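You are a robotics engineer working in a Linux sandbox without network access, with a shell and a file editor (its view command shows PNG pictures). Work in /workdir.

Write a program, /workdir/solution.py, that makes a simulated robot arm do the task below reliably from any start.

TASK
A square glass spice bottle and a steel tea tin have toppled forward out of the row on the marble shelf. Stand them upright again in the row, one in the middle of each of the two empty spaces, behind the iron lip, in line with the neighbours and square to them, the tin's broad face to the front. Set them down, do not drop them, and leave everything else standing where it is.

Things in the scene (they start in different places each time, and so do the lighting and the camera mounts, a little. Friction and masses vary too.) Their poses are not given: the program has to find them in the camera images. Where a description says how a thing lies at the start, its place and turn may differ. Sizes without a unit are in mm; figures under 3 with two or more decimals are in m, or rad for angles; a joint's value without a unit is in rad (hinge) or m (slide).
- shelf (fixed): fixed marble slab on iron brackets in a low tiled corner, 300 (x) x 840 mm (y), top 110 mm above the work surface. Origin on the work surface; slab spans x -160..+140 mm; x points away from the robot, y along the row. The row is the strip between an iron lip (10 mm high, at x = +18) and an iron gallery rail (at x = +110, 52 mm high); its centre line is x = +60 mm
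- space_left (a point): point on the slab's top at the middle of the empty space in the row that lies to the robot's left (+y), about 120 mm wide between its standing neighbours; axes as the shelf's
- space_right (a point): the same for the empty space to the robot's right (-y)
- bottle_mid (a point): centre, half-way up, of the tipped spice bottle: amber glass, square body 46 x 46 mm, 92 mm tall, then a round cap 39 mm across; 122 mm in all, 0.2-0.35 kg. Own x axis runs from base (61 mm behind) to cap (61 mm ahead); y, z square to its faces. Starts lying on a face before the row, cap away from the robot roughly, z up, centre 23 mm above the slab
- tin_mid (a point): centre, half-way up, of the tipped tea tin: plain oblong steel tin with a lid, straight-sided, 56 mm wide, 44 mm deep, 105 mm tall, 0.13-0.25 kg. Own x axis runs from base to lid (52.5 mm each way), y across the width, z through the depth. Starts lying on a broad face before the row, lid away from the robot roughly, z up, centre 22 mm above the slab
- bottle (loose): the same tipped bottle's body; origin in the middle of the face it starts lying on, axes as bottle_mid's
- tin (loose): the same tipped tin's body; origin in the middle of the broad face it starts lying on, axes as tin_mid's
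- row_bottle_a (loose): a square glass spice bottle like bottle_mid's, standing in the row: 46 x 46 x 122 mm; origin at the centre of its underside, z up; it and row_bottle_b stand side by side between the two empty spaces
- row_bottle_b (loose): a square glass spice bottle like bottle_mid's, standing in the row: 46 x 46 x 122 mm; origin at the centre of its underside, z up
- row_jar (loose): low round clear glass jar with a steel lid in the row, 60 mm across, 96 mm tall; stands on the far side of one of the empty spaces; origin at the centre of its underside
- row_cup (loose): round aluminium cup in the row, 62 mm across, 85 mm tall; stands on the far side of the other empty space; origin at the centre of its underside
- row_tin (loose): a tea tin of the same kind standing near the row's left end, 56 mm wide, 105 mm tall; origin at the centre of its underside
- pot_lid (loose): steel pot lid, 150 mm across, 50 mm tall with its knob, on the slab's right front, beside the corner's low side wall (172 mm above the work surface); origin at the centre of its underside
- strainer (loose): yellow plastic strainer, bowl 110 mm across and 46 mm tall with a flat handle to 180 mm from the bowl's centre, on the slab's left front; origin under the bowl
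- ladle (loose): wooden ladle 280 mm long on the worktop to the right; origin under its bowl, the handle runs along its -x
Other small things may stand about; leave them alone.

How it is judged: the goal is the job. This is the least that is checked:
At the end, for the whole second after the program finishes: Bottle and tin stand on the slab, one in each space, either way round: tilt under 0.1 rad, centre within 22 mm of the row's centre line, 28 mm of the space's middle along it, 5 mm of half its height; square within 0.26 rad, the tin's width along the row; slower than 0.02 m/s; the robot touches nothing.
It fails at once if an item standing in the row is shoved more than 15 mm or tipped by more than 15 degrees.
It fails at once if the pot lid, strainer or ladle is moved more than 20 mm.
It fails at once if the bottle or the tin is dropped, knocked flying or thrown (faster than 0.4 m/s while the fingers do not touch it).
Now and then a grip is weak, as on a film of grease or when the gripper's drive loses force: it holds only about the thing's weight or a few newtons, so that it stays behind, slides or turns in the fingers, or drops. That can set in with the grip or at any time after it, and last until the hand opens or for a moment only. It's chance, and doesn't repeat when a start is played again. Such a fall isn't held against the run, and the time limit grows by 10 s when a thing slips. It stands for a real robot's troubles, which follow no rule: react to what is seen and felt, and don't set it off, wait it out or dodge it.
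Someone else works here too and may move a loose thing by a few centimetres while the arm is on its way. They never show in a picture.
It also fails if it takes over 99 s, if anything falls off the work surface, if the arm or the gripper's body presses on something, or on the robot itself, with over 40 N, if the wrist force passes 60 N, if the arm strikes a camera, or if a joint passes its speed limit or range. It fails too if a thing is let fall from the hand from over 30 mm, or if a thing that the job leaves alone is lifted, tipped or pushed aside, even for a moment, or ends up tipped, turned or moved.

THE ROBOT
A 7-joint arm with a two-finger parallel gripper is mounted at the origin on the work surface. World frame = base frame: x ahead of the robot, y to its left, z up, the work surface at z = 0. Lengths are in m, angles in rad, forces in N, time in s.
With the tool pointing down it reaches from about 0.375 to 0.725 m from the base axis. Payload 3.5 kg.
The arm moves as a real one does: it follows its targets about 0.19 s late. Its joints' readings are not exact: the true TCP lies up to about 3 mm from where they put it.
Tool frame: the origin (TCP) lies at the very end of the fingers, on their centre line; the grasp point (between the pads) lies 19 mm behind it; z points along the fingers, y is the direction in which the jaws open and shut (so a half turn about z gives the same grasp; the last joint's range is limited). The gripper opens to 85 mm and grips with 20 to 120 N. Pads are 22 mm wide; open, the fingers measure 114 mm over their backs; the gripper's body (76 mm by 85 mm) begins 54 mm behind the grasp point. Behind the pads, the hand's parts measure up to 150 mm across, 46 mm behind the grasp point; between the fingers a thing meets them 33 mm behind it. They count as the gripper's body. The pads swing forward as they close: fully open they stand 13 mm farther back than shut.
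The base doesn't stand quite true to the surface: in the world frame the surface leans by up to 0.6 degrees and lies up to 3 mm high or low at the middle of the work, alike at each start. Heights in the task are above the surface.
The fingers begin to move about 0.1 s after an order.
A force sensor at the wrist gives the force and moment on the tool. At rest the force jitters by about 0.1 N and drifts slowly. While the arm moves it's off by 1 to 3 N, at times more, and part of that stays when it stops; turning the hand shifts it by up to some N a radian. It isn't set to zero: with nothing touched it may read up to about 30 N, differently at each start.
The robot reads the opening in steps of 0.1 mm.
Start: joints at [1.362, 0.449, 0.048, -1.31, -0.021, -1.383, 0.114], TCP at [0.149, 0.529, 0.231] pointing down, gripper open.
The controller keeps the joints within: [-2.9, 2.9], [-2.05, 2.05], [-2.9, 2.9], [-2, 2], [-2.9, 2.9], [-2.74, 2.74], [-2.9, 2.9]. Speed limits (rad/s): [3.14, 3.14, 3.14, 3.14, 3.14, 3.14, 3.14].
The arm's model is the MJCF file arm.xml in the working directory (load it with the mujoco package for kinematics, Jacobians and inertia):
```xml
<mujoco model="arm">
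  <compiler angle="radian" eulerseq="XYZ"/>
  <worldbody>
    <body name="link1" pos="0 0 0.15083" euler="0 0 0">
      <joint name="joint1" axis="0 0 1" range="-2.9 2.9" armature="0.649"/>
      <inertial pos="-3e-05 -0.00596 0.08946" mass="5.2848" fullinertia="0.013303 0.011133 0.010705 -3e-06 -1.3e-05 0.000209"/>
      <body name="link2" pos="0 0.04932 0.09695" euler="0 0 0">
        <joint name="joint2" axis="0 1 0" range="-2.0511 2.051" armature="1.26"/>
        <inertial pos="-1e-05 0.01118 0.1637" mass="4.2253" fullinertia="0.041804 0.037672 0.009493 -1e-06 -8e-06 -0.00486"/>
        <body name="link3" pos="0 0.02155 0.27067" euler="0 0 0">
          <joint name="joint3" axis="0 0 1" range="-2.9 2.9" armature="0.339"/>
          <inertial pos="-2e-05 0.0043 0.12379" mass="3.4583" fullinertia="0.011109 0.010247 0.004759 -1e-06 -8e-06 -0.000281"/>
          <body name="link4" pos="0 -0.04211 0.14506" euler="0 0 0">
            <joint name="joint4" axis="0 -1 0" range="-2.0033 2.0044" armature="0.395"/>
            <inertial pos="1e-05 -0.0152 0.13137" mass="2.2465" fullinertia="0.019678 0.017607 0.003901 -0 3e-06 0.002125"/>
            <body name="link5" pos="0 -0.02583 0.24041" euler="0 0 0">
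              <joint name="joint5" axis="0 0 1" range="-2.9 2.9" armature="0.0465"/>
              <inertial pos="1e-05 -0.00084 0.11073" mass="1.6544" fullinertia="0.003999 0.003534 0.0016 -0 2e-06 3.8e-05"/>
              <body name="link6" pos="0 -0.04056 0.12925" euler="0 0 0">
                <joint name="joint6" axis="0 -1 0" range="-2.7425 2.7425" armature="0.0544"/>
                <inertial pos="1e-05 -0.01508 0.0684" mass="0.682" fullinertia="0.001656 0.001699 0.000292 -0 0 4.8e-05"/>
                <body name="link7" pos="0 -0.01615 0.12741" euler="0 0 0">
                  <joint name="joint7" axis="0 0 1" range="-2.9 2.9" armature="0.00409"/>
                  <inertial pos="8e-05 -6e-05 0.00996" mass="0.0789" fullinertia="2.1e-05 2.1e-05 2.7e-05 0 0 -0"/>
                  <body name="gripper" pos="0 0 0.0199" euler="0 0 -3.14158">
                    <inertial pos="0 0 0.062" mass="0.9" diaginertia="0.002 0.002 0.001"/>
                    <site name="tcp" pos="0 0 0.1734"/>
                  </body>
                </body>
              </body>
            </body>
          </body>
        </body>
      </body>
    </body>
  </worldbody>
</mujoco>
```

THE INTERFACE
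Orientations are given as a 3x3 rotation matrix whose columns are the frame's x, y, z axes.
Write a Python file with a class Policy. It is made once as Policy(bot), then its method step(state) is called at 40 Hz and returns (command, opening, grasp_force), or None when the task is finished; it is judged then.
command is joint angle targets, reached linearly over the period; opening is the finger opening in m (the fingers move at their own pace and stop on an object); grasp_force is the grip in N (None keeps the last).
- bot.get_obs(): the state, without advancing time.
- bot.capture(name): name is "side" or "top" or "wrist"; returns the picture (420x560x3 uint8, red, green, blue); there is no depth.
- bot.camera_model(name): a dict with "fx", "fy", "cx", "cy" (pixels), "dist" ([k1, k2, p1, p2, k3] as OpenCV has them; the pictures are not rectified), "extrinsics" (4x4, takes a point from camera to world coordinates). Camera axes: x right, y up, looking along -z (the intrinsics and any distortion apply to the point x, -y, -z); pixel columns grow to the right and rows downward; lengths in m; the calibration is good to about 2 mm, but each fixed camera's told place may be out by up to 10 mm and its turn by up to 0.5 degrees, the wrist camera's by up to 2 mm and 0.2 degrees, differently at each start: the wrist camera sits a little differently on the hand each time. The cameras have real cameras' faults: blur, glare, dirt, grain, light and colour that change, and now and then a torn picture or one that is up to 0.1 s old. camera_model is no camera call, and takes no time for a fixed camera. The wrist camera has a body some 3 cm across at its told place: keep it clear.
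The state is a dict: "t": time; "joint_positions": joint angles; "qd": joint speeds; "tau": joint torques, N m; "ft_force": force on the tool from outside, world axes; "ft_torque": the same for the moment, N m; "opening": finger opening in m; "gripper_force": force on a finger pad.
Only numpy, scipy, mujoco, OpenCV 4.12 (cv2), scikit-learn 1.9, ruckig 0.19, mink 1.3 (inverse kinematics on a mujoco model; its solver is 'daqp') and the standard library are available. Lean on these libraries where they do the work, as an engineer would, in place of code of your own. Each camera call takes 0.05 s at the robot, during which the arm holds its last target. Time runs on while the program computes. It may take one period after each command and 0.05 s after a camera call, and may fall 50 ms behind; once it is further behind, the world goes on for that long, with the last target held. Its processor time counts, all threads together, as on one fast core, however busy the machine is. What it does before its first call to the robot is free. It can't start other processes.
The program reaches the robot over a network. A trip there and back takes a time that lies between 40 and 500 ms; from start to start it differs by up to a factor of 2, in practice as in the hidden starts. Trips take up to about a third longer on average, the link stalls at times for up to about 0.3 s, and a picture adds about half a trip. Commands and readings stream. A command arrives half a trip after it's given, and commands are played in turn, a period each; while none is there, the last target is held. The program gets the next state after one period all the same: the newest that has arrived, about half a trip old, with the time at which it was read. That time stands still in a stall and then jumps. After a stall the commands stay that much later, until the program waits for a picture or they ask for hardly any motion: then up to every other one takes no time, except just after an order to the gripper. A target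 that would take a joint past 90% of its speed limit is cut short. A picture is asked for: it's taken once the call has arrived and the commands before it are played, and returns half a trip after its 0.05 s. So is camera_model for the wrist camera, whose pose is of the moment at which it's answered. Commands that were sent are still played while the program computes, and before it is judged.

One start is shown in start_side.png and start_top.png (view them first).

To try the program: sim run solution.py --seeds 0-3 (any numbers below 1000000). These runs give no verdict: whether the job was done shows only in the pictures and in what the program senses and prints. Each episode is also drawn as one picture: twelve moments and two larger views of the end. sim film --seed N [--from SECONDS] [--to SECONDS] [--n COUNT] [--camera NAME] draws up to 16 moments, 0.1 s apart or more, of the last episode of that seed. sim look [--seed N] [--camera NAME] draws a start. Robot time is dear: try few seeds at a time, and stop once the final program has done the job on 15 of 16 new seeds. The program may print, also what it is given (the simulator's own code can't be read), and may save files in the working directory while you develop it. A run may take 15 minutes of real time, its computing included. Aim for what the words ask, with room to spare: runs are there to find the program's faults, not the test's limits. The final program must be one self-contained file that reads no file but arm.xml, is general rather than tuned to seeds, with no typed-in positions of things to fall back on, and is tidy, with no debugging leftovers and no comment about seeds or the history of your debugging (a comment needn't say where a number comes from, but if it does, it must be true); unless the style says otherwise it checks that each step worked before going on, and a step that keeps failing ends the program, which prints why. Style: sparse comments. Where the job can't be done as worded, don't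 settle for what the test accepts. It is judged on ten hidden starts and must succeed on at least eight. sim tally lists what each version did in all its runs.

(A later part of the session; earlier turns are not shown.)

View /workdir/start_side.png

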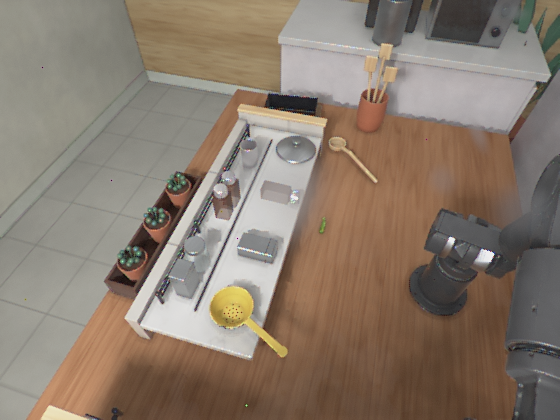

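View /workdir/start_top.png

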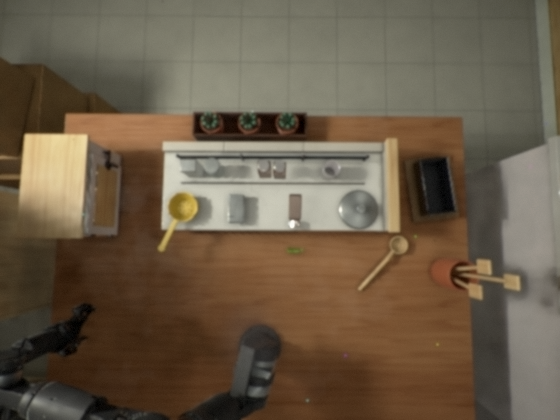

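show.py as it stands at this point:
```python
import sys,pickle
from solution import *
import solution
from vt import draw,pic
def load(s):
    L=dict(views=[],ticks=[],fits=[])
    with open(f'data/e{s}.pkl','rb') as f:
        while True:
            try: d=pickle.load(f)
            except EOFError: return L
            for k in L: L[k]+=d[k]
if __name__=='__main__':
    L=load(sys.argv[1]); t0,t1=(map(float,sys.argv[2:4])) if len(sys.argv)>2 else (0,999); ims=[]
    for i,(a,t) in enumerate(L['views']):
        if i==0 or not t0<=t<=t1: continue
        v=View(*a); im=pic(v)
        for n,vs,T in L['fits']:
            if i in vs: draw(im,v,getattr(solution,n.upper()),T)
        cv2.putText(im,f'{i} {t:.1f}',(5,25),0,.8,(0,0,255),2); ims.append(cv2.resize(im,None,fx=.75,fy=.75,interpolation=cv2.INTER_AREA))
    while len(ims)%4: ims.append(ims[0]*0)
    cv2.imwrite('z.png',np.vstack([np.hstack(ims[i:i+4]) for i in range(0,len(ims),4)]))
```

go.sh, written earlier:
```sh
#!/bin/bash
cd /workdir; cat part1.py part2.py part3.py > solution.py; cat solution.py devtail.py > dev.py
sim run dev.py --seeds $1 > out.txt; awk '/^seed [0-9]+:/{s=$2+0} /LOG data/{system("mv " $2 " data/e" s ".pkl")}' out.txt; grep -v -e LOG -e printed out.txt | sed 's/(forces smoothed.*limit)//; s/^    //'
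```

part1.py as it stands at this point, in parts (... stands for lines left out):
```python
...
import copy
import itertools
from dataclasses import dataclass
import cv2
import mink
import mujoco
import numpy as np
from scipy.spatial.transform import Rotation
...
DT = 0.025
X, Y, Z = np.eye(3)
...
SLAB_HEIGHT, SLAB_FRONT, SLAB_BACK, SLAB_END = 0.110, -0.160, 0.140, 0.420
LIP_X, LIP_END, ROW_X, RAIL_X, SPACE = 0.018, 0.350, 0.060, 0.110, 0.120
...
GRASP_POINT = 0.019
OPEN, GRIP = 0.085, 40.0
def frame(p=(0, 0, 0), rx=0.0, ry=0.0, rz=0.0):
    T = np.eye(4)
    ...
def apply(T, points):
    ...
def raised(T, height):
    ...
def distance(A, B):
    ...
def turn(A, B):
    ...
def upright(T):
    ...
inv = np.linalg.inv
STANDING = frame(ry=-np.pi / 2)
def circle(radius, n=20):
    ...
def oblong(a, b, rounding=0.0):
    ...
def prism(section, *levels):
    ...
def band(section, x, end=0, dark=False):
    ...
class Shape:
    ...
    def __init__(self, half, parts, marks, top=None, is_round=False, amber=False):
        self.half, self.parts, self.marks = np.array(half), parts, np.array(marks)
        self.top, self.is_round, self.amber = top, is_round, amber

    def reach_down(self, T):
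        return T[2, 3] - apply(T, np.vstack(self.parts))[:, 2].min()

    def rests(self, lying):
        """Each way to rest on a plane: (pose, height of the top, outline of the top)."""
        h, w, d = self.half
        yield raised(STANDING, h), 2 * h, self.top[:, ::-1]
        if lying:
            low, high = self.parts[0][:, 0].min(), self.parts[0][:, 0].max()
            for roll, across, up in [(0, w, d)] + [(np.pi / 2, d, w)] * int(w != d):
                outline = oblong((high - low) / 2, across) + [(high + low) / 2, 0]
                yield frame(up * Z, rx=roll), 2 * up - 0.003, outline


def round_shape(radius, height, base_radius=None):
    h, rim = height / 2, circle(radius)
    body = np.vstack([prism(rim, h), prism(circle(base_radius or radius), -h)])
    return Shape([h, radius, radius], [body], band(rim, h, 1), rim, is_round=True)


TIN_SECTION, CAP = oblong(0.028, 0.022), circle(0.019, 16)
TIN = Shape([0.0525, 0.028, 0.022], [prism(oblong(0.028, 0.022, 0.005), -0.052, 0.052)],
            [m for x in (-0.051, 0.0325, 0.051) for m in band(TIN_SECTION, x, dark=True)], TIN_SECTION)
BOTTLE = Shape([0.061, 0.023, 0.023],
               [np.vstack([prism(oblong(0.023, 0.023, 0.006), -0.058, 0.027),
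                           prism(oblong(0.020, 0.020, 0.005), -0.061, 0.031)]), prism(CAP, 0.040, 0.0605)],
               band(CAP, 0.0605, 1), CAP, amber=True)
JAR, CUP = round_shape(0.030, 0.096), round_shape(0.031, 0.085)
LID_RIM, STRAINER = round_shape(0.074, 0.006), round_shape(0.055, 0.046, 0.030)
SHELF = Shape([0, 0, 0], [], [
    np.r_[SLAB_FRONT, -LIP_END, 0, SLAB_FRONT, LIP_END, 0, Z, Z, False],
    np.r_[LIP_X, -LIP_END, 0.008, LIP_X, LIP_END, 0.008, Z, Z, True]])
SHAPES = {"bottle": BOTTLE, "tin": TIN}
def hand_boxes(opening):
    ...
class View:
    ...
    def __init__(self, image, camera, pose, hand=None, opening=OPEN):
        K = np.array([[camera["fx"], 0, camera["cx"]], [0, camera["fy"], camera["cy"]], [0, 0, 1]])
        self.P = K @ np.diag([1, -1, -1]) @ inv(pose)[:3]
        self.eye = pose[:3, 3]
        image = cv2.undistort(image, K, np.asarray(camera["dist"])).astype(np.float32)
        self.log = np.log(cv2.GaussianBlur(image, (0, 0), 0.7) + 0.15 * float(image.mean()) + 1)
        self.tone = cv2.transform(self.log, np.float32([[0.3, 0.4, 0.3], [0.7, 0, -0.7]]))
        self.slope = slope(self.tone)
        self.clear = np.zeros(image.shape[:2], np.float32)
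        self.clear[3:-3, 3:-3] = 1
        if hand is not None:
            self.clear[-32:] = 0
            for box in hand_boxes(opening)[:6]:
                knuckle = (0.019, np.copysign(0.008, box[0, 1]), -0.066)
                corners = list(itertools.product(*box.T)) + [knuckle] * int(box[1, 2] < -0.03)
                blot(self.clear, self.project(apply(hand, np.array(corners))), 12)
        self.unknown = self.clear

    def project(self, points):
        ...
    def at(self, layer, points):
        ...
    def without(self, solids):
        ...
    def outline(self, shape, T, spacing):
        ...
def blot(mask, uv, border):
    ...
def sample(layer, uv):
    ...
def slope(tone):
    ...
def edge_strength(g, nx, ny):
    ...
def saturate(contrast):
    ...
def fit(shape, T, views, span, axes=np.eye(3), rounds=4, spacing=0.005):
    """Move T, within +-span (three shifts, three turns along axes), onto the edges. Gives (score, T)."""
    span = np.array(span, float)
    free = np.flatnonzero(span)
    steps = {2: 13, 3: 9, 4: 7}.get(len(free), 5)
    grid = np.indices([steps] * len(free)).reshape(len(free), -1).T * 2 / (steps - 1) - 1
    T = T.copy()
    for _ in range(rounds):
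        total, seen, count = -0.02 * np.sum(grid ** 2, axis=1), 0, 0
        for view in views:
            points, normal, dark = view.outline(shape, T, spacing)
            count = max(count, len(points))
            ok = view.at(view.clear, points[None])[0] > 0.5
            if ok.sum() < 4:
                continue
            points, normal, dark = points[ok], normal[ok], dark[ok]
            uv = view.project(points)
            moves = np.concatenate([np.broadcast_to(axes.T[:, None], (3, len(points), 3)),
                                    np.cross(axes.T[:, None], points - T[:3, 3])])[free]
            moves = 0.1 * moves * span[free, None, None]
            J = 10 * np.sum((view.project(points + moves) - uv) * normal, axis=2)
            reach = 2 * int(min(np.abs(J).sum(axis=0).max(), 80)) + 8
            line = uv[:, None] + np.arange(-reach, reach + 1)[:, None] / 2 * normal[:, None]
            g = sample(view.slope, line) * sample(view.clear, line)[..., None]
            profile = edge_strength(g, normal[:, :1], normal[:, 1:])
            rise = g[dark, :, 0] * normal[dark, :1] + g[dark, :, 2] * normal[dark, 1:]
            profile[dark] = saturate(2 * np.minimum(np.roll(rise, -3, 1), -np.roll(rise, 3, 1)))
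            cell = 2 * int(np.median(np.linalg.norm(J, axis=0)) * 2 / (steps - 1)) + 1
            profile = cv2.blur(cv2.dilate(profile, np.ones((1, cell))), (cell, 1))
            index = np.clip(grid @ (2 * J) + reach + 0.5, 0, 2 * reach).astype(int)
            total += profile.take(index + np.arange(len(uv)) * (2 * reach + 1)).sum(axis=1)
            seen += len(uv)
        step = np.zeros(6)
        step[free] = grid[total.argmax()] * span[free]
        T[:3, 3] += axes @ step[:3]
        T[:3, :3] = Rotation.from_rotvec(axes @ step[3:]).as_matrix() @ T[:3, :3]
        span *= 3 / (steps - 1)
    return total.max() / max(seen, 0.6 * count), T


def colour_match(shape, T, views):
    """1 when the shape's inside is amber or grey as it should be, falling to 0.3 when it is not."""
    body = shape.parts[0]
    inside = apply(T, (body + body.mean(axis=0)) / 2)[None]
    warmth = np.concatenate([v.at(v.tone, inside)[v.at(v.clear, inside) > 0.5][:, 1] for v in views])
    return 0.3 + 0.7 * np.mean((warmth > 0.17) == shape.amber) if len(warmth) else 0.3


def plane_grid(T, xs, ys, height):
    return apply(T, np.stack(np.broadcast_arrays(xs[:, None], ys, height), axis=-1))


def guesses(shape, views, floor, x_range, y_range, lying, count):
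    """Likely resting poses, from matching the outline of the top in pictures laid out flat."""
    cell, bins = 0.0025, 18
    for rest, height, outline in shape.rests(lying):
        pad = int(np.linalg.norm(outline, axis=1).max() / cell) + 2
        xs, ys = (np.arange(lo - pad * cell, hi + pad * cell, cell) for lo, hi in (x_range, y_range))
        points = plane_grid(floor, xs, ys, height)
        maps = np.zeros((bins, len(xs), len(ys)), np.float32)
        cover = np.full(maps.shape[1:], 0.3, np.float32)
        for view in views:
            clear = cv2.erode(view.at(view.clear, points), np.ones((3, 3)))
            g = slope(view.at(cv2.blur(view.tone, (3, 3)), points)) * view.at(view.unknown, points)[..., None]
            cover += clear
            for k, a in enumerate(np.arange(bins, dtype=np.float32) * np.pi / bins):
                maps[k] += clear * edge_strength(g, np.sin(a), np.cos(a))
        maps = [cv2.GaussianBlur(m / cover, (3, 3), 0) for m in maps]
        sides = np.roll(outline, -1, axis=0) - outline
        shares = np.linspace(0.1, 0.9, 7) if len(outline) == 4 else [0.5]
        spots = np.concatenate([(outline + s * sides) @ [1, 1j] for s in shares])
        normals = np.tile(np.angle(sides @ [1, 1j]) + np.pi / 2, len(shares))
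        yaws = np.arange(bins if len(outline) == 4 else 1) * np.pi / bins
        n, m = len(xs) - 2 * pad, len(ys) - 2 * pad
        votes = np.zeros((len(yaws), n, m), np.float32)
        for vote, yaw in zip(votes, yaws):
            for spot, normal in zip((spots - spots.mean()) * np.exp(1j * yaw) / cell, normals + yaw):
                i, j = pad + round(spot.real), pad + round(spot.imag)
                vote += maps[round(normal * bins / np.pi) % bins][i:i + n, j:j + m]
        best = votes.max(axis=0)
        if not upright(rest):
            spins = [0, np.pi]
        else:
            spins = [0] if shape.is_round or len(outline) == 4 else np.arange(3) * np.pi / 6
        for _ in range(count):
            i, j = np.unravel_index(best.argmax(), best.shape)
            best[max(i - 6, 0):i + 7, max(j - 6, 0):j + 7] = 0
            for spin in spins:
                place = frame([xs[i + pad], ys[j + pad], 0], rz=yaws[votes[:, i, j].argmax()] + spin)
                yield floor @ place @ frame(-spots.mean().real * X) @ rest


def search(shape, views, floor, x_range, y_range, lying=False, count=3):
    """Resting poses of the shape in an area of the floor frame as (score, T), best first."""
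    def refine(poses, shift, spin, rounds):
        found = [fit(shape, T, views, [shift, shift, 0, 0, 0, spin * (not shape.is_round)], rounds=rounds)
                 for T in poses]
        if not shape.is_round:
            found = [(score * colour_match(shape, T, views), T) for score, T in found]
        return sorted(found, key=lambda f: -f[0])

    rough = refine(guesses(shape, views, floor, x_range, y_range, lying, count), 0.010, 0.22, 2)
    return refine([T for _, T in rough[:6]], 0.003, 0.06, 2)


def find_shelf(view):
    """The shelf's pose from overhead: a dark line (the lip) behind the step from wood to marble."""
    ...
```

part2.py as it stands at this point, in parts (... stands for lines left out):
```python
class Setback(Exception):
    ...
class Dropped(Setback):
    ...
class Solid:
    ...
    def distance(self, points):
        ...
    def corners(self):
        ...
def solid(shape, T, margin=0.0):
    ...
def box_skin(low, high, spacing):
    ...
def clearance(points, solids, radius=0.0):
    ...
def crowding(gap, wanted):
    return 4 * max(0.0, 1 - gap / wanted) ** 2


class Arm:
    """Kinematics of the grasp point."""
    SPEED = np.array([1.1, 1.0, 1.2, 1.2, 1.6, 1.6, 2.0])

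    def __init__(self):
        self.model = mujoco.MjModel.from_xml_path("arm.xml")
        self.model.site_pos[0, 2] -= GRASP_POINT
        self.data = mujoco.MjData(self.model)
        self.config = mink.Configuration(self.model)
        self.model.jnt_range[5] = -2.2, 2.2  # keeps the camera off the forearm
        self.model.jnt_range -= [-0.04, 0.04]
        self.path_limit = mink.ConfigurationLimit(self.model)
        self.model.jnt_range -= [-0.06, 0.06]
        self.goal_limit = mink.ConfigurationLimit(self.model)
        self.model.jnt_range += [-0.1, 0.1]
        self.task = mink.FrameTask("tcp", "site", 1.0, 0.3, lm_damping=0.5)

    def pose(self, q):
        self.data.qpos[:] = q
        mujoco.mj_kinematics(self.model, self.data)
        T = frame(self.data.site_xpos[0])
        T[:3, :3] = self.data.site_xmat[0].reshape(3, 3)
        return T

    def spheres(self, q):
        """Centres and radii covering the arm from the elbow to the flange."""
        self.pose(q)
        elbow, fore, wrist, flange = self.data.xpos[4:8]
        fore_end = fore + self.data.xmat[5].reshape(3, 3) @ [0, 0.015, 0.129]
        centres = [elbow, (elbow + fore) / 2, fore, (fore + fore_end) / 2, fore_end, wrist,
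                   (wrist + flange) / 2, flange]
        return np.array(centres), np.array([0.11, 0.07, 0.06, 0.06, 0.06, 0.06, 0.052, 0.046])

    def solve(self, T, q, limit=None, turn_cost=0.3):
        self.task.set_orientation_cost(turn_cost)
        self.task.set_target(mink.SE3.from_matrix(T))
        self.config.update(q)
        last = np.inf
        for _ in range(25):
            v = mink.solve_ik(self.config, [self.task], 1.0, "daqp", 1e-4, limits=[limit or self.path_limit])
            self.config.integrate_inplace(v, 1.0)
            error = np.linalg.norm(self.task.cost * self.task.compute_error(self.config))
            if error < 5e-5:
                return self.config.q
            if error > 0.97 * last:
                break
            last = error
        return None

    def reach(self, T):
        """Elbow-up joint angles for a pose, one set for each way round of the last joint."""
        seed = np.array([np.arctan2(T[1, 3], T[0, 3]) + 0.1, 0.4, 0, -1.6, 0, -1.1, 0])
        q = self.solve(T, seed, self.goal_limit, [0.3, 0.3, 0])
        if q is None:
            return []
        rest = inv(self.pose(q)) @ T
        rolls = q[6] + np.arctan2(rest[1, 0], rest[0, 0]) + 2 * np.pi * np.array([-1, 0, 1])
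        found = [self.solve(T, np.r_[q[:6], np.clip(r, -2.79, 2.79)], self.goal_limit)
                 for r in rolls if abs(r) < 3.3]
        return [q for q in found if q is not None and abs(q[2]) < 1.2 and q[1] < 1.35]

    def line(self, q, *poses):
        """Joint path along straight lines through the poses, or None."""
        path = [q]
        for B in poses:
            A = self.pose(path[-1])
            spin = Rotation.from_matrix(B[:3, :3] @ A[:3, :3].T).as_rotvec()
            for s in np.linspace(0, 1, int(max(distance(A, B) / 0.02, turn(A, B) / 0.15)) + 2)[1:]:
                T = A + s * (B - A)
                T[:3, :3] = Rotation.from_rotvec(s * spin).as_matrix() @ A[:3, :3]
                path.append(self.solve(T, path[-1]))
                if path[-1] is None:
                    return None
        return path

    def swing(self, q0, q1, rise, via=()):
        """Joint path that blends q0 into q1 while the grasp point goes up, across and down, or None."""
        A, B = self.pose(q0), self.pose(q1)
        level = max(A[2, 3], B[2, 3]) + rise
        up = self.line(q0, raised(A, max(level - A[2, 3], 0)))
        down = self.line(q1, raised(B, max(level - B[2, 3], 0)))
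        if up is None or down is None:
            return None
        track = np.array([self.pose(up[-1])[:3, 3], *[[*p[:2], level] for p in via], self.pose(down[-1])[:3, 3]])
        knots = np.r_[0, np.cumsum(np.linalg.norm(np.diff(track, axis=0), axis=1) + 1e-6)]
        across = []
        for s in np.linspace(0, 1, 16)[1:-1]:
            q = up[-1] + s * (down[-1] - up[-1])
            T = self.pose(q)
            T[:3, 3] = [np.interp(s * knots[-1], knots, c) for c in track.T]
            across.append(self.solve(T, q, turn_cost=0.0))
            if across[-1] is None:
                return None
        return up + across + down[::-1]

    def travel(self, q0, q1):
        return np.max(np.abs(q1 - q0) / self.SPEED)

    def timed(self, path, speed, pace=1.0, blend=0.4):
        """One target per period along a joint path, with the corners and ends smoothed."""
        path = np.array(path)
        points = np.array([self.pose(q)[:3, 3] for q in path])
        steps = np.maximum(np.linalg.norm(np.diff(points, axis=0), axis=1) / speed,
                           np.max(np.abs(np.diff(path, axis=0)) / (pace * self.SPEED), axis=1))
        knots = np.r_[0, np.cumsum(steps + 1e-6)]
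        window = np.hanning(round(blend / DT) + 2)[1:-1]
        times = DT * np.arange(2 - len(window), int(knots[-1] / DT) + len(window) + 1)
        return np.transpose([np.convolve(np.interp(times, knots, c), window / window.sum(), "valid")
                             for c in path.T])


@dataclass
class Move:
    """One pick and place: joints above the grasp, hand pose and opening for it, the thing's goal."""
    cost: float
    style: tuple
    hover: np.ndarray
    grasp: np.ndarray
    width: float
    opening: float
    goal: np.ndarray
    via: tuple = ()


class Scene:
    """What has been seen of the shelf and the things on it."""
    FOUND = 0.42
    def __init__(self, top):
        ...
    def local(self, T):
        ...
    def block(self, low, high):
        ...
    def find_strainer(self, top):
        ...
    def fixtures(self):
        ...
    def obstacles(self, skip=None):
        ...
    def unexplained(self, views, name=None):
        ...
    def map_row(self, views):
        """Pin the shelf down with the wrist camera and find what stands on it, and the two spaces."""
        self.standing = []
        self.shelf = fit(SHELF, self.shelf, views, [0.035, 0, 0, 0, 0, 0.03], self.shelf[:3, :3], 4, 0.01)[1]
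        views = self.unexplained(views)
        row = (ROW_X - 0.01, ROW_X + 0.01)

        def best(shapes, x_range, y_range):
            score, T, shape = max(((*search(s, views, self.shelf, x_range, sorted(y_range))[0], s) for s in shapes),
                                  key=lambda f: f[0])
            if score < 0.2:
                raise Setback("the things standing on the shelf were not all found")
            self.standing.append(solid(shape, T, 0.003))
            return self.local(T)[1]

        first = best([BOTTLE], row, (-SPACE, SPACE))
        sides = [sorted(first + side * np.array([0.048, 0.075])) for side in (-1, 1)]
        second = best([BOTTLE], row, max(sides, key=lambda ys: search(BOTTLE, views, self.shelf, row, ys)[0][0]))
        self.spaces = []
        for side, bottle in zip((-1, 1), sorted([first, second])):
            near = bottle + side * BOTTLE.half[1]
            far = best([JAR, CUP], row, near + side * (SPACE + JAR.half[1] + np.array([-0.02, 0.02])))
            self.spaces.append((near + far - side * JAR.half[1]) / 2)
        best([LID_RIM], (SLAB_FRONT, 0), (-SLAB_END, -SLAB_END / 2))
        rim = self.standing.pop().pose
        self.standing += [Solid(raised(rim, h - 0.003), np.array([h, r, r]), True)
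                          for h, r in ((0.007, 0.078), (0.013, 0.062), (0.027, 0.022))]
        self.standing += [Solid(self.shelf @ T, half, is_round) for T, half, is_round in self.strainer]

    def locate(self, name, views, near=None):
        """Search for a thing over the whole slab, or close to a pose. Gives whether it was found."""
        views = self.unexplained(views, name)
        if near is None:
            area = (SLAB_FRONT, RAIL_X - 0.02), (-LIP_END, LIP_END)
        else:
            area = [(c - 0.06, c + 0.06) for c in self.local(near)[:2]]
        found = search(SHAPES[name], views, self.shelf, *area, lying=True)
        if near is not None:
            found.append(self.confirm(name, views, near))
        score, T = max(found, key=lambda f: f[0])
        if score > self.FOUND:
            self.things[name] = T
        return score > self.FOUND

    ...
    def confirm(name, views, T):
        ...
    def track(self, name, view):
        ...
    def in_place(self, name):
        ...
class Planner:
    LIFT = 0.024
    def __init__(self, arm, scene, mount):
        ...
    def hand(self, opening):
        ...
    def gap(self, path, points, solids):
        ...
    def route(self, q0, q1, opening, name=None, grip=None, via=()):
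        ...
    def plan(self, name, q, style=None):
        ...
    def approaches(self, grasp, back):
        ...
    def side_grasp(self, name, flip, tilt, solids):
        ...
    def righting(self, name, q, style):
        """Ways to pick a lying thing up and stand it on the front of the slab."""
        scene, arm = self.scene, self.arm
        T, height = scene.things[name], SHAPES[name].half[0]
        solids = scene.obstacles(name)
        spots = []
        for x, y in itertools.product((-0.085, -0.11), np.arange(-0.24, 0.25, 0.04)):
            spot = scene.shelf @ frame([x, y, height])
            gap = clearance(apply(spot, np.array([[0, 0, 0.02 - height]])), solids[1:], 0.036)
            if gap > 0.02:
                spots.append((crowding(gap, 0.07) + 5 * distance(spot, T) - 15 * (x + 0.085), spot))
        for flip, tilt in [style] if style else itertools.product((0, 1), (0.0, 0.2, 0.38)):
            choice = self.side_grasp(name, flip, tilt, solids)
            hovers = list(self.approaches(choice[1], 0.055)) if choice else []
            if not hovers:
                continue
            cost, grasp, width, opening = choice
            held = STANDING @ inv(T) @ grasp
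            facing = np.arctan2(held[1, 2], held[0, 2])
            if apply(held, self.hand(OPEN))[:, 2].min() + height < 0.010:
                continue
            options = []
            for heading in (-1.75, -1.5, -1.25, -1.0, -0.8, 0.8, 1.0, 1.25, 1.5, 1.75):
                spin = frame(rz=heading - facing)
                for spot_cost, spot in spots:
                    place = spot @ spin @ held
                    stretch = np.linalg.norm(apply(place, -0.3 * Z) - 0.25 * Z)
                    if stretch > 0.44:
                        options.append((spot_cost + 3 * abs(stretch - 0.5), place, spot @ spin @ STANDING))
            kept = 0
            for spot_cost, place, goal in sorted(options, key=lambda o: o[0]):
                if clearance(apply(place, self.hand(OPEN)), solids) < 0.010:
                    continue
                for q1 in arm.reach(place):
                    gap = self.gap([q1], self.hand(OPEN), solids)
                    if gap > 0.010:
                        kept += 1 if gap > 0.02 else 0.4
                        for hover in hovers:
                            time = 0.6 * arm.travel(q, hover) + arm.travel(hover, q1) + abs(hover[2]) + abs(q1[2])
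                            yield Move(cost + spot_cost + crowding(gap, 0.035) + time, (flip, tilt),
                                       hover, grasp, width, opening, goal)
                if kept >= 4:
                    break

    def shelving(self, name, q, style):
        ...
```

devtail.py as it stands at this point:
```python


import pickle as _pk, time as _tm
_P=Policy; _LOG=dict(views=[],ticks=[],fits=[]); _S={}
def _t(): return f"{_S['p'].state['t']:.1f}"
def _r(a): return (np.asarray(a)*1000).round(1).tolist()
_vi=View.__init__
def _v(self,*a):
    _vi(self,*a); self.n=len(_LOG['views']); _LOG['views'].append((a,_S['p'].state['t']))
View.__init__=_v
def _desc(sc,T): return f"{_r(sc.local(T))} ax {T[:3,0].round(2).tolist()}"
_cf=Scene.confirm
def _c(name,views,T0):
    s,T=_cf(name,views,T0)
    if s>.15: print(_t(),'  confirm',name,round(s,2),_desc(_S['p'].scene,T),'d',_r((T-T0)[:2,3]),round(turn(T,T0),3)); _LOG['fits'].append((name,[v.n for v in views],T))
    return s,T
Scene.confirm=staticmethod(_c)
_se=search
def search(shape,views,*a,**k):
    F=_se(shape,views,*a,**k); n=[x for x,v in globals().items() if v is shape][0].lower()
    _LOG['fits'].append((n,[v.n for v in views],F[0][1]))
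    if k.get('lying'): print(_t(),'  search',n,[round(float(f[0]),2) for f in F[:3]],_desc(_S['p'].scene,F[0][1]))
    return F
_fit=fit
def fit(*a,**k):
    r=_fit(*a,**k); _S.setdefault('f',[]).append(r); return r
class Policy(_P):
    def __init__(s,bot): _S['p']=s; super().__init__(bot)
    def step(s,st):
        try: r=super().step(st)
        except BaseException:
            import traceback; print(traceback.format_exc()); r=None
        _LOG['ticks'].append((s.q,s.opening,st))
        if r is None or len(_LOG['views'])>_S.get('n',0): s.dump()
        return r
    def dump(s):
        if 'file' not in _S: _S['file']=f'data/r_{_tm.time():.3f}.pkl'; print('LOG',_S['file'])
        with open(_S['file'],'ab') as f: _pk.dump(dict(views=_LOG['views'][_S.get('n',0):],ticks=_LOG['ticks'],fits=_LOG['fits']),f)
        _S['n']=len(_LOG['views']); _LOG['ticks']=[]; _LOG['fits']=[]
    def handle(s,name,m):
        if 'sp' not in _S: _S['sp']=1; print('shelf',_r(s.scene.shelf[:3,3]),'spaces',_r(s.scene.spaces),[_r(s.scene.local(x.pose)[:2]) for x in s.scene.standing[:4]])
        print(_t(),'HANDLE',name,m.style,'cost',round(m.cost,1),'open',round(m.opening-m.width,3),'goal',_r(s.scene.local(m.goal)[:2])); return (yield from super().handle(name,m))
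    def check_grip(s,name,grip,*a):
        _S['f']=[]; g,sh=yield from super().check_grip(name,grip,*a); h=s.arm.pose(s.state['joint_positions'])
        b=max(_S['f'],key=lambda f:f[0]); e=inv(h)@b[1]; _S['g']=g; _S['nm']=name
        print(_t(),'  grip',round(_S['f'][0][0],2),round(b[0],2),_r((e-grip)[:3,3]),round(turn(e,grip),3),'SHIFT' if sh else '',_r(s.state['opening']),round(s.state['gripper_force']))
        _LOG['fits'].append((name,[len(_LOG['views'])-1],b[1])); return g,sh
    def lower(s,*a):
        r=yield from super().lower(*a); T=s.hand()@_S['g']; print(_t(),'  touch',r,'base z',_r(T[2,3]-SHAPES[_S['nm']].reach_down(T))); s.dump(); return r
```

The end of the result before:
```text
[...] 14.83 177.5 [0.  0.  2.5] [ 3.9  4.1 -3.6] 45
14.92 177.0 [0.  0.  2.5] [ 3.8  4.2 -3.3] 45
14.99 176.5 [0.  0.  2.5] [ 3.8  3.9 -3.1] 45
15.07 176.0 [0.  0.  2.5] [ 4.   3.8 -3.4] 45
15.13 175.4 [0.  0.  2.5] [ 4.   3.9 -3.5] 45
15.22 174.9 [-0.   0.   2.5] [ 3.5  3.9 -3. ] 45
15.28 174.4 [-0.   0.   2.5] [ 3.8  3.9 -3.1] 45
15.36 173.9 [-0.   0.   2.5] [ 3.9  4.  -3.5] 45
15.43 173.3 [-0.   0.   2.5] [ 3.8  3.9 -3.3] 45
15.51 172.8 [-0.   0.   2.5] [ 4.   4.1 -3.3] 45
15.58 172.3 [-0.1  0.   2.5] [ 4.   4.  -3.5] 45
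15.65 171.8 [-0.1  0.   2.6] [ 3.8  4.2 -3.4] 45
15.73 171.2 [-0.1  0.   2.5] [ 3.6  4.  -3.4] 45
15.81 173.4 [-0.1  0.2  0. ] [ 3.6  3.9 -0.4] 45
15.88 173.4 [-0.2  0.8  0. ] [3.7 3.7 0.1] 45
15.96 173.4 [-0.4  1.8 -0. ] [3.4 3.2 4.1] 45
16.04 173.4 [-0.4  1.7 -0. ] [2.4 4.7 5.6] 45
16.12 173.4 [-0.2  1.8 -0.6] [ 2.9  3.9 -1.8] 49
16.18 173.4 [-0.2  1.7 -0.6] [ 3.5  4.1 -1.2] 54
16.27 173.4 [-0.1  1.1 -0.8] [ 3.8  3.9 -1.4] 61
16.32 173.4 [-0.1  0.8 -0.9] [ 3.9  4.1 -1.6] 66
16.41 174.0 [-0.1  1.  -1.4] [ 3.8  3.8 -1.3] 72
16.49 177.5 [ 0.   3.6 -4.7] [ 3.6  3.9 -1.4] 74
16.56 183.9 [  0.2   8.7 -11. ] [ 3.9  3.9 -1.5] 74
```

```bash
cd /workdir; cat > t2.py <<'E'
from show import *
L=load(1009); V=[View(*a) for a,t in L['views']]
T0=[T for n,vs,T in L['fits'] if n=='tin' and vs==[4,5]][0]
sets=[([V[i]],T0) for i in (3,6,7,10,11,12,13)]+[([V[4],V[5]],T0)]
L=load(1014); V=[View(*a) for a,t in L['views']]
T0=[T for n,vs,T in L['fits'] if n=='tin'][0]; sets+=[([V[2]],T0)]
def ev(p,pr=False):
    w,d,r,e0,e1,s,m0,m1=p/1000; sec=oblong(w,d)
    sh=Shape([.0525,.028,.022],[prism(oblong(w,d,r),-e0,e1)],[m for x in (-m0,s,m1) for m in band(sec,x,dark=True)],sec)
    R=[fit(sh,raised(T,-.005),v,[.008,.008,0,0,0,.06],spacing=.003)[0] for v,T in sets]
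    if pr: print(p,np.round(R,2))
    return np.mean(R)
p=np.array([27.5,21.5,5,51,51,31.5,50,50.]); b=ev(p,1)
for st in (1,.5,.5,.25):
    for i in range(8):
        for sg in (1,-1):
            q=p.copy(); q[i]+=sg*st; e=ev(q)
            if e>b: b,p=e,q
ev(p,1)
E
python t2.py
```

```text
[27.5 21.5  5.  51.  51.  31.5 50.  50. ] [0.75 0.74 0.69 0.74 0.72 0.66 0.67 0.64 0.73]
[27.  22.   5.  51.5 52.5 31.5 50.  50. ] [0.82 0.81 0.78 0.81 0.78 0.68 0.7  0.67 0.76]
```

```bash
cd /workdir; cat > ed.py <<'E'
def ed(f,*pairs):
    s=open(f).read()
    for a,b in zip(pairs[::2],pairs[1::2]):
        assert s.count(a)==1,(s.count(a),a)
        s=s.replace(a,b)
    open(f,'w').write(s)
E
python - <<'E'
from ed import ed
ed('part1.py',"TIN_SECTION, CAP = oblong(0.028, 0.022)","TIN_SECTION, CAP = oblong(0.0272, 0.0217)",
"oblong(0.028, 0.022, 0.005)","oblong(0.0272, 0.0217, 0.005)","(-0.051, 0.0325, 0.051)","(-0.050, 0.0315, 0.050)",
"""            profile[dark] = saturate(2 * np.minimum(np.roll(rise, -3, 1), -np.roll(rise, 3, 1)))
""","""            valley = saturate(2 * np.minimum(np.roll(rise, -3, 1), -np.roll(rise, 3, 1)))
            profile[dark] = np.maximum(valley, 0.6 * profile[dark])
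""",
"(body + body.mean(axis=0)) / 2)","0.85 * body + 0.15 * body.mean(axis=0))",
"    return 0.3 + 0.7 * np.mean((warmth > 0.17) == shape.amber) if len(warmth) else 0.3",
"""    amber = np.mean(warmth > 0.15) if len(warmth) else 0.0
    return np.interp(amber, [0.15, 0.5], [0.3, 1] if shape.amber else [1, 0.3])""",
"        self.slope = slope(self.tone)\n","""        grey, warmth = self.tone[::6, ::6].reshape(-1, 2).T
        self.tone[..., 1] -= np.percentile(warmth[grey >= np.median(grey)], 30)
        self.slope = slope(self.tone)
""",
'''    def rests(self, lying):''','''    def rests(self):''',
'''        """Each way to rest on a plane: (pose, height of the top, outline of the top)."""''',
'''        """Resting on a plane with the own x, y or z axis up: (pose, height of the top, outline of the top)."""''',
'''        if lying:
            low, high = self.parts[0][:, 0].min(), self.parts[0][:, 0].max()
            for roll, across, up in [(0, w, d)] + [(np.pi / 2, d, w)] * int(w != d):
                outline = oblong((high - low) / 2, across) + [(high + low) / 2, 0]
                yield frame(up * Z, rx=roll), 2 * up - 0.003, outline
''','''        low, high = self.parts[0][:, 0].min(), self.parts[0][:, 0].max()
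        for roll, across, up in (np.pi / 2, d, w), (0, w, d):
            outline = oblong((high - low) / 2, across) + [(high + low) / 2, 0]
            yield frame(up * Z, rx=roll), 2 * up - 0.003, outline
''',
"y_range, lying, count):","y_range, ups, count):",
"in shape.rests(lying):","in (r for up, r in enumerate(shape.rests()) if up in ups):",
"lying=False, count=3","ups=(0,), count=3","y_range, lying, count), 0.010","y_range, ups, count), 0.010")
ed('part2.py',
"""        self.spaces = []
        for side""","""        sink = np.mean([self.local(fit(BOTTLE, s.pose, views, [0.004, 0.004, 0.006, 0, 0, 0.04])[1])[2]
                        for s in self.standing]) - BOTTLE.half[0]
        self.shelf = raised(self.shelf, np.clip(sink, -0.007, 0.007))
        self.spaces = []
        for side""",
"""            area = (SLAB_FRONT, RAIL_X - 0.02), (-LIP_END, LIP_END)
""","""            area = (SLAB_FRONT, RAIL_X - 0.02), (-LIP_END, LIP_END)
            ups = (0, 1, 2) if name == "tin" else (0, 2)
""",
"""        found = search(SHAPES[name], views, self.shelf, *area, lying=True)""",
"""            ups = (np.abs(near[2, :3]).argmax(),)
        found = search(SHAPES[name], views, self.shelf, *area, ups=ups)""",
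"""in [style] if style else itertools.product((0, 1), (0.0, 0.2, 0.38)):
            choice = self.side_grasp(name, flip, tilt, solids)""","""in itertools.product((0, 1), (0.0, 0.2, 0.38)):
            choice = self.side_grasp(name, flip, tilt, solids) if style in (None, (flip, tilt)) else None""",
"FOUND = 0.42","FOUND = 0.45")
ed('devtail.py',"k.get('lying')","k.get('ups')")
E
./go.sh 9,14,3
```

```text
seed 9: ran (53.8 s, 1.57 s of it while the program computed)
  peaks : {'wrist_N': 16.28, 'joint_speed': 0.65}
4.0   search bottle [0.8, 0.68, 0.46] [-84.7, 127.9, 23.0] ax [-0.93, -0.36, 0.0]
4.0   search tin [0.69, 0.57, 0.56] [-98.4, -120.4, 22.0] ax [-0.95, 0.32, 0.0]
shelf [619.1, -21.4, 106.5] spaces [-120.5, 115.3] [[61.2, -32.3], [62.8, 27.3], [67.2, -215.8], [63.3, 210.3]]
4.0 HANDLE tin (0, 0.38) cost 1.9 open 0.028 goal [-85.0, -120.0]
7.0   confirm tin 0.7 [-97.8, -118.4, 22.0] ax [-0.95, 0.31, 0.0] d [0.6, 2.1] 0.005
10.1   grip 0.67 0.67 [0.7, -0.0, 0.2] 0.007  55.5 45
12.6   grip 0.48 0.62 [2.8, 1.6, 2.0] 0.344 SHIFT 55.5 45
12.6 s: the tin has shifted in the fingers.
15.4   touch True base z 108.1
16.6 HANDLE tin (3,) cost 2.9 open 0.03 goal [60.0, -120.5]
18.6   confirm tin 0.16 [-94.4, -130.7, 52.5] ax [0.0, 0.0, 1.0] d [-9.1, -11.0] 0.07
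18.6   search tin [0.63, 0.29, 0.26] [-63.4, -100.4, 52.5] ax [0.0, 0.0, 1.0]
18.6   confirm tin 0.16 [-94.4, -130.7, 52.5] ax [0.0, 0.0, 1.0] d [-9.1, -11.0] 0.07
19.8   confirm tin 0.66 [-63.8, -101.5, 52.5] ax [0.0, 0.0, 1.0] d [-0.4, -1.1] 0.04
23.0   grip 0.66 0.66 [1.2, 2.2, -3.5] 0.008  43.4 43
24.8   grip 0.63 0.63 [1.3, 2.0, -3.3] 0.01  43.4 43
27.1   touch True base z 107.7
28.9   confirm tin 0.5 [59.1, -120.1, 52.5] ax [0.0, 0.0, 1.0] d [-0.9, 0.4] 0.01
28.9   search tin [0.51, 0.41, 0.24] [59.0, -120.3, 52.5] ax [0.0, 0.0, 1.0]
28.9   confirm tin 0.5 [59.1, -120.1, 52.5] ax [0.0, 0.0, 1.0] d [-0.9, 0.4] 0.01
28.9 HANDLE bottle (0, 0.38) cost 2.5 open 0.028 goal [-85.0, 120.0]
31.6   confirm bottle 0.77 [-85.9, 129.9, 23.0] ax [-0.93, -0.36, 0.0] d [-1.2, 2.0] 0.001
34.7   grip 0.66 0.66 [1.0, 0.5, 2.5] 0.003  45.4 42
37.1   grip 0.61 0.61 [0.5, 1.0, 3.5] 0.012  45.4 43
39.5   touch True base z 106.4
40.7 HANDLE bottle (0,) cost 2.8 open 0.03 goal [60.0, 115.3]
42.4   confirm bottle 0.72 [-87.6, 124.4, 61.0] ax [0.0, 0.0, 1.0] d [-2.7, 4.3] 0.052
45.5   grip 0.77 0.77 [2.3, 1.8, -1.7] 0.008  37.7 40
47.5   grip 0.76 0.76 [2.0, 1.7, 2.7] 0.0  37.3 44
48.7   touch True base z 114.3
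51.8   confirm bottle 0.79 [60.8, 112.8, 61.0] ax [0.0, 0.0, 1.0] d [0.9, -2.5] 0.028
51.8   confirm tin 0.53 [59.2, -119.7, 52.5] ax [0.0, 0.0, 1.0] d [0.2, 0.6] 0.006
51.8   confirm tin 0.54 [59.5, -119.4, 52.5] ax [0.0, -0.0, 1.0] d [0.5, 0.9] 0.022
51.8   search tin [0.5, 0.31, 0.25] [59.9, -119.8, 52.5] ax [0.0, -0.0, 1.0]
51.8   confirm tin 0.54 [59.5, -119.4, 52.5] ax [0.0, -0.0, 1.0] d [0.5, 0.9] 0.022
The bottle and the tin stand in the row.
seed 14: stopped at 99.01 s: out of time (99.01 s, 4.35 s of it while the program computed)
  peaks : {'wrist_N': 17.91, 'joint_speed': 0.73}
3.6   search bottle [0.81, 0.69, 0.34] [-84.5, 96.2, 23.0] ax [-0.98, -0.21, 0.0]
3.6   search tin [0.66, 0.58, 0.56] [-74.7, -159.4, 22.0] ax [-0.95, 0.32, 0.0]
shelf [531.1, 90.7, 108.5] spaces [-124.0, 105.8] [[60.4, 19.5], [60.0, -35.3], [58.0, -219.8], [63.0, 199.0]]
3.6 HANDLE bottle (1, 0.2) cost 2.8 open 0.028 goal [-85.0, 120.0]
7.3   confirm bottle 0.64 [-85.3, 97.7, 23.0] ax [-0.98, -0.21, 0.0] d [-0.8, 1.5] 0.001
10.3   grip 0.55 0.58 [0.8, 2.3, -0.4] 0.025  45.4 42
12.9   grip 0.64 0.64 [2.2, 2.7, -2.3] 0.022  45.4 42
15.7   touch True base z 105.0
16.8 HANDLE bottle (2,) cost 2.7 open 0.03 goal [60.0, 105.8]
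18.7   confirm bottle 0.48 [-84.6, 128.3, 61.0] ax [0.0, 0.0, 1.0] d [0.1, 8.3] 0.001
18.7   search bottle [0.52, 0.45, 0.36] [-84.4, 128.0, 61.0] ax [0.0, -0.0, 1.0]
18.7   confirm bottle 0.48 [-84.6, 128.3, 61.0] ax [0.0, 0.0, 1.0] d [0.1, 8.3] 0.001
20.7   confirm bottle 0.76 [-84.5, 125.8, 61.0] ax [0.0, -0.0, 1.0] d [-0.0, -2.2] 0.086
23.7   grip 0.85 0.85 [-0.3, 0.7, 1.5] 0.013  37.5 40
25.6   grip 0.79 0.79 [-0.2, 1.2, 3.5] 0.03  37.5 40
27.8   touch True base z 109.4
29.5   confirm bottle 0.6 [58.2, 106.7, 61.0] ax [0.0, -0.0, 1.0] d [-1.8, 0.9] 0.065
29.5 HANDLE tin (1, 0.38) cost 3.5 open 0.028 goal [-85.0, -120.0]
32.5   confirm tin 0.51 [-73.9, -160.1, 22.0] ax [-0.95, 0.32, 0.0] d [0.8, -0.7] 0.001
32.5   search tin [0.32, 0.31, 0.27] [-118.1, -143.5, 22.0] ax [-0.95, 0.3, 0.0]
32.5   confirm tin 0.51 [-73.9, -160.1, 22.0] ax [-0.95, 0.32, 0.0] d [0.8, -0.7] 0.001
35.5   grip 0.53 0.81 [11.4, 1.8, 21.8] 0.622 SHIFT 55.5 45
38.3   touch True base z 58.3
39.5 s: the tin slipped as it was lifted.
43.3   search bottle [0.62, 0.6, 0.47] [58.0, 103.8, 61.0] ax [0.0, 0.0, 1.0]
43.3   search tin [0.66, 0.56, 0.55] [-73.0, -161.8, 22.0] ax [-0.95, 0.32, 0.0]
43.3 HANDLE tin (1, 0.38) cost 3.5 open 0.028 goal [-85.0, -120.0]
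46.2   confirm tin 0.52 [-72.0, -160.0, 22.0] ax [-0.94, 0.33, 0.0] d [0.9, 1.9] 0.006
46.2   search tin [0.28, 0.28, 0.27] [-115.3, -142.6, 22.0] ax [-0.95, 0.32, 0.0]
46.2   confirm tin 0.52 [-72.0, -160.0, 22.0] ax [-0.94, 0.33, 0.0] d [0.9, 1.9] 0.006
49.2   grip 0.53 0.71 [11.1, 1.8, 21.0] 0.612 SHIFT 55.5 46
52.0   touch True base z 59.5
53.1 s: the tin slipped as it was lifted.
57.0   search bottle [0.62, 0.61, 0.43] [57.9, 104.0, 61.0] ax [0.0, 0.0, 1.0]
57.0   search tin [0.66, 0.56, 0.56] [-71.2, -161.8, 22.0] ax [-0.94, 0.34, 0.0]
57.0 HANDLE tin (1, 0.38) cost 3.5 open 0.028 goal [-85.0, -120.0]
59.9   confirm tin 0.53 [-69.5, -159.1, 22.0] ax [-0.95, 0.32, 0.0] d [1.6, 2.8] 0.015
59.9   search tin [0.29, 0.28, 0.26] [-112.2, -142.3, 22.0] ax [-0.94, 0.33, 0.0]
59.9   confirm tin 0.53 [-69.5, -159.1, 22.0] ax [-0.95, 0.32, 0.0] d [1.6, 2.8] 0.015
62.9   grip 0.52 0.72 [10.4, 1.3, 23.3] 0.612 SHIFT 55.5 45
65.6   touch True base z 57.6
66.8 s: the tin slipped as it was lifted.
70.6   search bottle [0.59, 0.56, 0.43] [58.4, 104.2, 61.0] ax [0.0, 0.0, 1.0]
70.6   search tin [0.68, 0.57, 0.57] [-68.6, -160.9, 22.0] ax [-0.94, 0.34, 0.0]
70.6 HANDLE bottle (3,) cost 0.7 open 0.03 goal [60.0, 105.8]
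72.7   confirm bottle 0.49 [58.2, 106.4, 61.0] ax [0.0, 0.0, 1.0] d [-0.3, 2.1] 0.068
72.7   search bottle [0.53, 0.53, 0.29] [57.3, 105.7, 61.0] ax [0.0, 0.0, 1.0]
72.7   confirm bottle 0.49 [58.2, 106.4, 61.0] ax [0.0, 0.0, 1.0] d [-0.3, 2.1] 0.068
75.7   grip 0.79 0.79 [0.5, 2.3, 0.0] 0.007  37.7 40
77.0   grip 0.77 0.77 [0.7, 2.5, 0.7] 0.025  37.7 40
79.3   touch True base z 108.9
80.9   confirm bottle 0.57 [58.1, 106.7, 61.0] ax [0.0, 0.0, 1.0] d [-1.9, 0.9] 0.028
80.9 HANDLE tin (1, 0.38) cost 3.6 open 0.028 goal [-85.0, -120.0]
84.0   confirm tin 0.53 [-67.1, -158.4, 22.0] ax [-0.94, 0.33, 0.0] d [1.4, 2.6] 0.006
84.0   search tin [0.29, 0.28, 0.26] [-111.5, -141.7, 22.0] ax [-0.95, 0.32, 0.0]
84.0   confirm tin 0.53 [-67.1, -158.4, 22.0] ax [-0.94, 0.33, 0.0] d [1.4, 2.6] 0.006
87.3   grip 0.53 0.68 [12.3, 1.8, 19.8] 0.628 SHIFT 55.5 46
90.0   touch True base z 59.7
91.2 s: the tin slipped as it was lifted.
95.1   search bottle [0.55, 0.53, 0.5] [58.7, 103.4, 61.0] ax [0.0, 0.0, 1.0]
95.1   search tin [0.67, 0.57, 0.57] [-66.5, -160.3, 22.0] ax [-0.94, 0.34, 0.0]
95.1 HANDLE bottle (0,) cost 0.8 open 0.03 goal [60.0, 105.8]
97.3   confirm bottle 0.55 [58.4, 106.1, 61.0] ax [0.0, 0.0, 1.0] d [-0.4, 2.8] 0.044
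seed 3: ran (106.25 s, 5.42 s of it while the program computed)
  peaks : {'wrist_N': 23.62, 'joint_speed': 0.68}
3.5   search bottle [0.77, 0.63, 0.23] [-75.9, -83.2, 23.0] ax [-0.9, 0.43, 0.0]
3.5   search tin [0.68, 0.59, 0.59] [-77.5, 11.0, 22.0] ax [-0.97, 0.25, 0.0]
shelf [548.5, 25.5, 108.2] spaces [-105.2, 126.7] [[60.2, -17.7], [60.2, 39.5], [63.3, -199.8], [67.5, 221.0]]
3.5 HANDLE bottle (1, 0.38) cost 4.7 open 0.018 goal [-85.0, -120.0]
7.1   confirm bottle 0.65 [-77.6, -84.4, 23.0] ax [-0.92, 0.4, 0.0] d [-1.6, -1.3] 0.025
7.1   confirm tin 0.52 [-78.4, 10.0, 22.0] ax [-0.97, 0.23, 0.0] d [-0.9, -0.9] 0.019
8.9   confirm bottle 0.7 [-77.5, -84.5, 23.0] ax [-0.91, 0.4, 0.0] d [0.1, -0.1] 0.003
8.9   confirm tin 0.53 [-77.8, 10.0, 22.0] ax [-0.97, 0.23, 0.0] d [-0.3, -0.9] 0.012
11.7   grip 0.48 0.52 [0.1, 1.0, -1.6] 0.047  45.4 42
14.3   grip 0.64 0.64 [0.5, -0.2, 3.5] 0.032  45.4 42
16.5   touch True base z 108.6
17.6 HANDLE bottle (2,) cost 2.7 open 0.03 goal [60.0, -105.2]
19.4   confirm bottle 0.74 [-83.5, -116.2, 61.0] ax [0.0, 0.0, 1.0] d [1.5, 3.8] 0.001
19.4   confirm tin 0.65 [-73.8, 13.2, 22.0] ax [-0.97, 0.24, 0.0] d [3.6, 2.3] 0.001
22.3   grip 0.83 0.83 [0.7, 0.5, 1.5] 0.02  37.7 40
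24.1   grip 0.82 0.82 [1.3, 0.7, 1.3] 0.022  37.7 40
26.3   touch True base z 108.8
27.8   confirm bottle 0.59 [60.3, -103.6, 61.0] ax [-0.0, 0.0, 1.0] d [0.3, 1.6] 0.018
27.8 HANDLE tin (1, 0.2) cost 2.1 open 0.028 goal [-85.0, 40.0]
30.1   confirm tin 0.56 [-79.0, 11.0, 22.0] ax [-0.97, 0.25, 0.0] d [-5.1, -2.3] 0.008
33.0   grip 0.52 0.69 [18.8, -0.7, 31.4] 0.831 SHIFT 55.4 44
35.6   touch True base z 42.9
36.8 s: the tin slipped as it was lifted.
40.7   search bottle [0.64, 0.62, 0.59] [58.0, -104.3, 61.0] ax [0.0, 0.0, 1.0]
40.7   search tin [0.65, 0.59, 0.59] [-75.5, 12.3, 22.0] ax [-0.98, 0.22, 0.0]
40.7 HANDLE tin (1, 0.2) cost 2.5 open 0.028 goal [-85.0, 40.0]
43.6   confirm tin 0.57 [-77.6, 11.7, 22.0] ax [-0.97, 0.26, 0.0] d [-2.2, -0.7] 0.041
46.6   grip 0.52 0.7 [18.8, 0.1, 30.8] 0.834 SHIFT 55.4 44
49.2   touch True base z 43.5
50.4 s: the tin slipped as it was lifted.
54.3   search bottle [0.64, 0.61, 0.59] [58.0, -104.6, 61.0] ax [0.0, 0.0, 1.0]
54.3   search tin [0.67, 0.59, 0.57] [-74.5, 11.2, 22.0] ax [-0.97, 0.24, 0.0]
54.3 HANDLE tin (1, 0.2) cost 2.5 open 0.028 goal [-85.0, 40.0]
57.3   confirm tin 0.59 [-75.8, 12.5, 22.0] ax [-0.97, 0.26, 0.0] d [-1.3, 1.3] 0.017
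60.2   grip 0.56 0.72 [21.1, 0.3, 34.4] 0.862 SHIFT 55.2 52
62.5   touch True base z 43.2
63.6 s: the tin slipped as it was lifted.
67.6   search bottle [0.66, 0.61, 0.51] [58.0, -104.4, 61.0] ax [0.0, 0.0, 1.0]
67.6   search tin [0.68, 0.58, 0.58] [-72.5, 12.2, 22.0] ax [-0.96, 0.27, 0.0]
67.6 HANDLE tin (1, 0.2) cost 2.4 open 0.028 goal [-85.0, 40.0]
70.5   confirm tin 0.58 [-73.7, 13.8, 22.0] ax [-0.96, 0.29, 0.0] d [-1.2, 1.5] 0.023
73.3   grip 0.52 0.75 [19.8, 0.8, 29.3] 0.847 SHIFT 55.4 44
76.0   touch True base z 44.6
77.2 s: the tin slipped as it was lifted.
81.0   search bottle [0.63, 0.63, 0.47] [58.0, -104.8, 61.0] ax [0.0, 0.0, 1.0]
81.0   search tin [0.67, 0.58, 0.58] [-70.4, 14.6, 22.0] ax [-0.97, 0.25, 0.0]
81.0 HANDLE tin (1, 0.2) cost 2.4 open 0.028 goal [-85.0, 40.0]
84.1   confirm tin 0.59 [-72.0, 15.3, 22.0] ax [-0.96, 0.28, 0.0] d [-1.6, 0.6] 0.031
87.3   grip 0.53 0.69 [18.1, 0.3, 32.1] 0.834 SHIFT 55.4 44
90.0   touch True base z 42.3
91.1 s: the tin slipped as it was lifted.
95.1   search bottle [0.63, 0.63, 0.59] [57.7, -104.6, 61.0] ax [0.0, 0.0, 1.0]
95.1   search tin [0.66, 0.56, 0.56] [-69.0, 14.8, 22.0] ax [-0.96, 0.27, 0.0]
95.1 HANDLE tin (1, 0.2) cost 2.3 open 0.028 goal [-85.0, 40.0]
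98.1   confirm tin 0.57 [-70.4, 15.9, 22.0] ax [-0.96, 0.29, 0.0] d [-1.5, 1.1] 0.02
101.0   grip 0.51 0.77 [19.6, 0.9, 29.3] 0.844 SHIFT 55.4 44
103.7   touch True base z 44.7
104.8 s: the tin slipped as it was lifted.
Giving up: the tin slipped as it was lifted.
seed 3 drawn, picture: /workdir/pics/film_11_3.png
seed 9 drawn, picture: /workdir/pics/film_11_9.png
seed 14 drawn, picture: /workdir/pics/film_11_14.png
3 run
```

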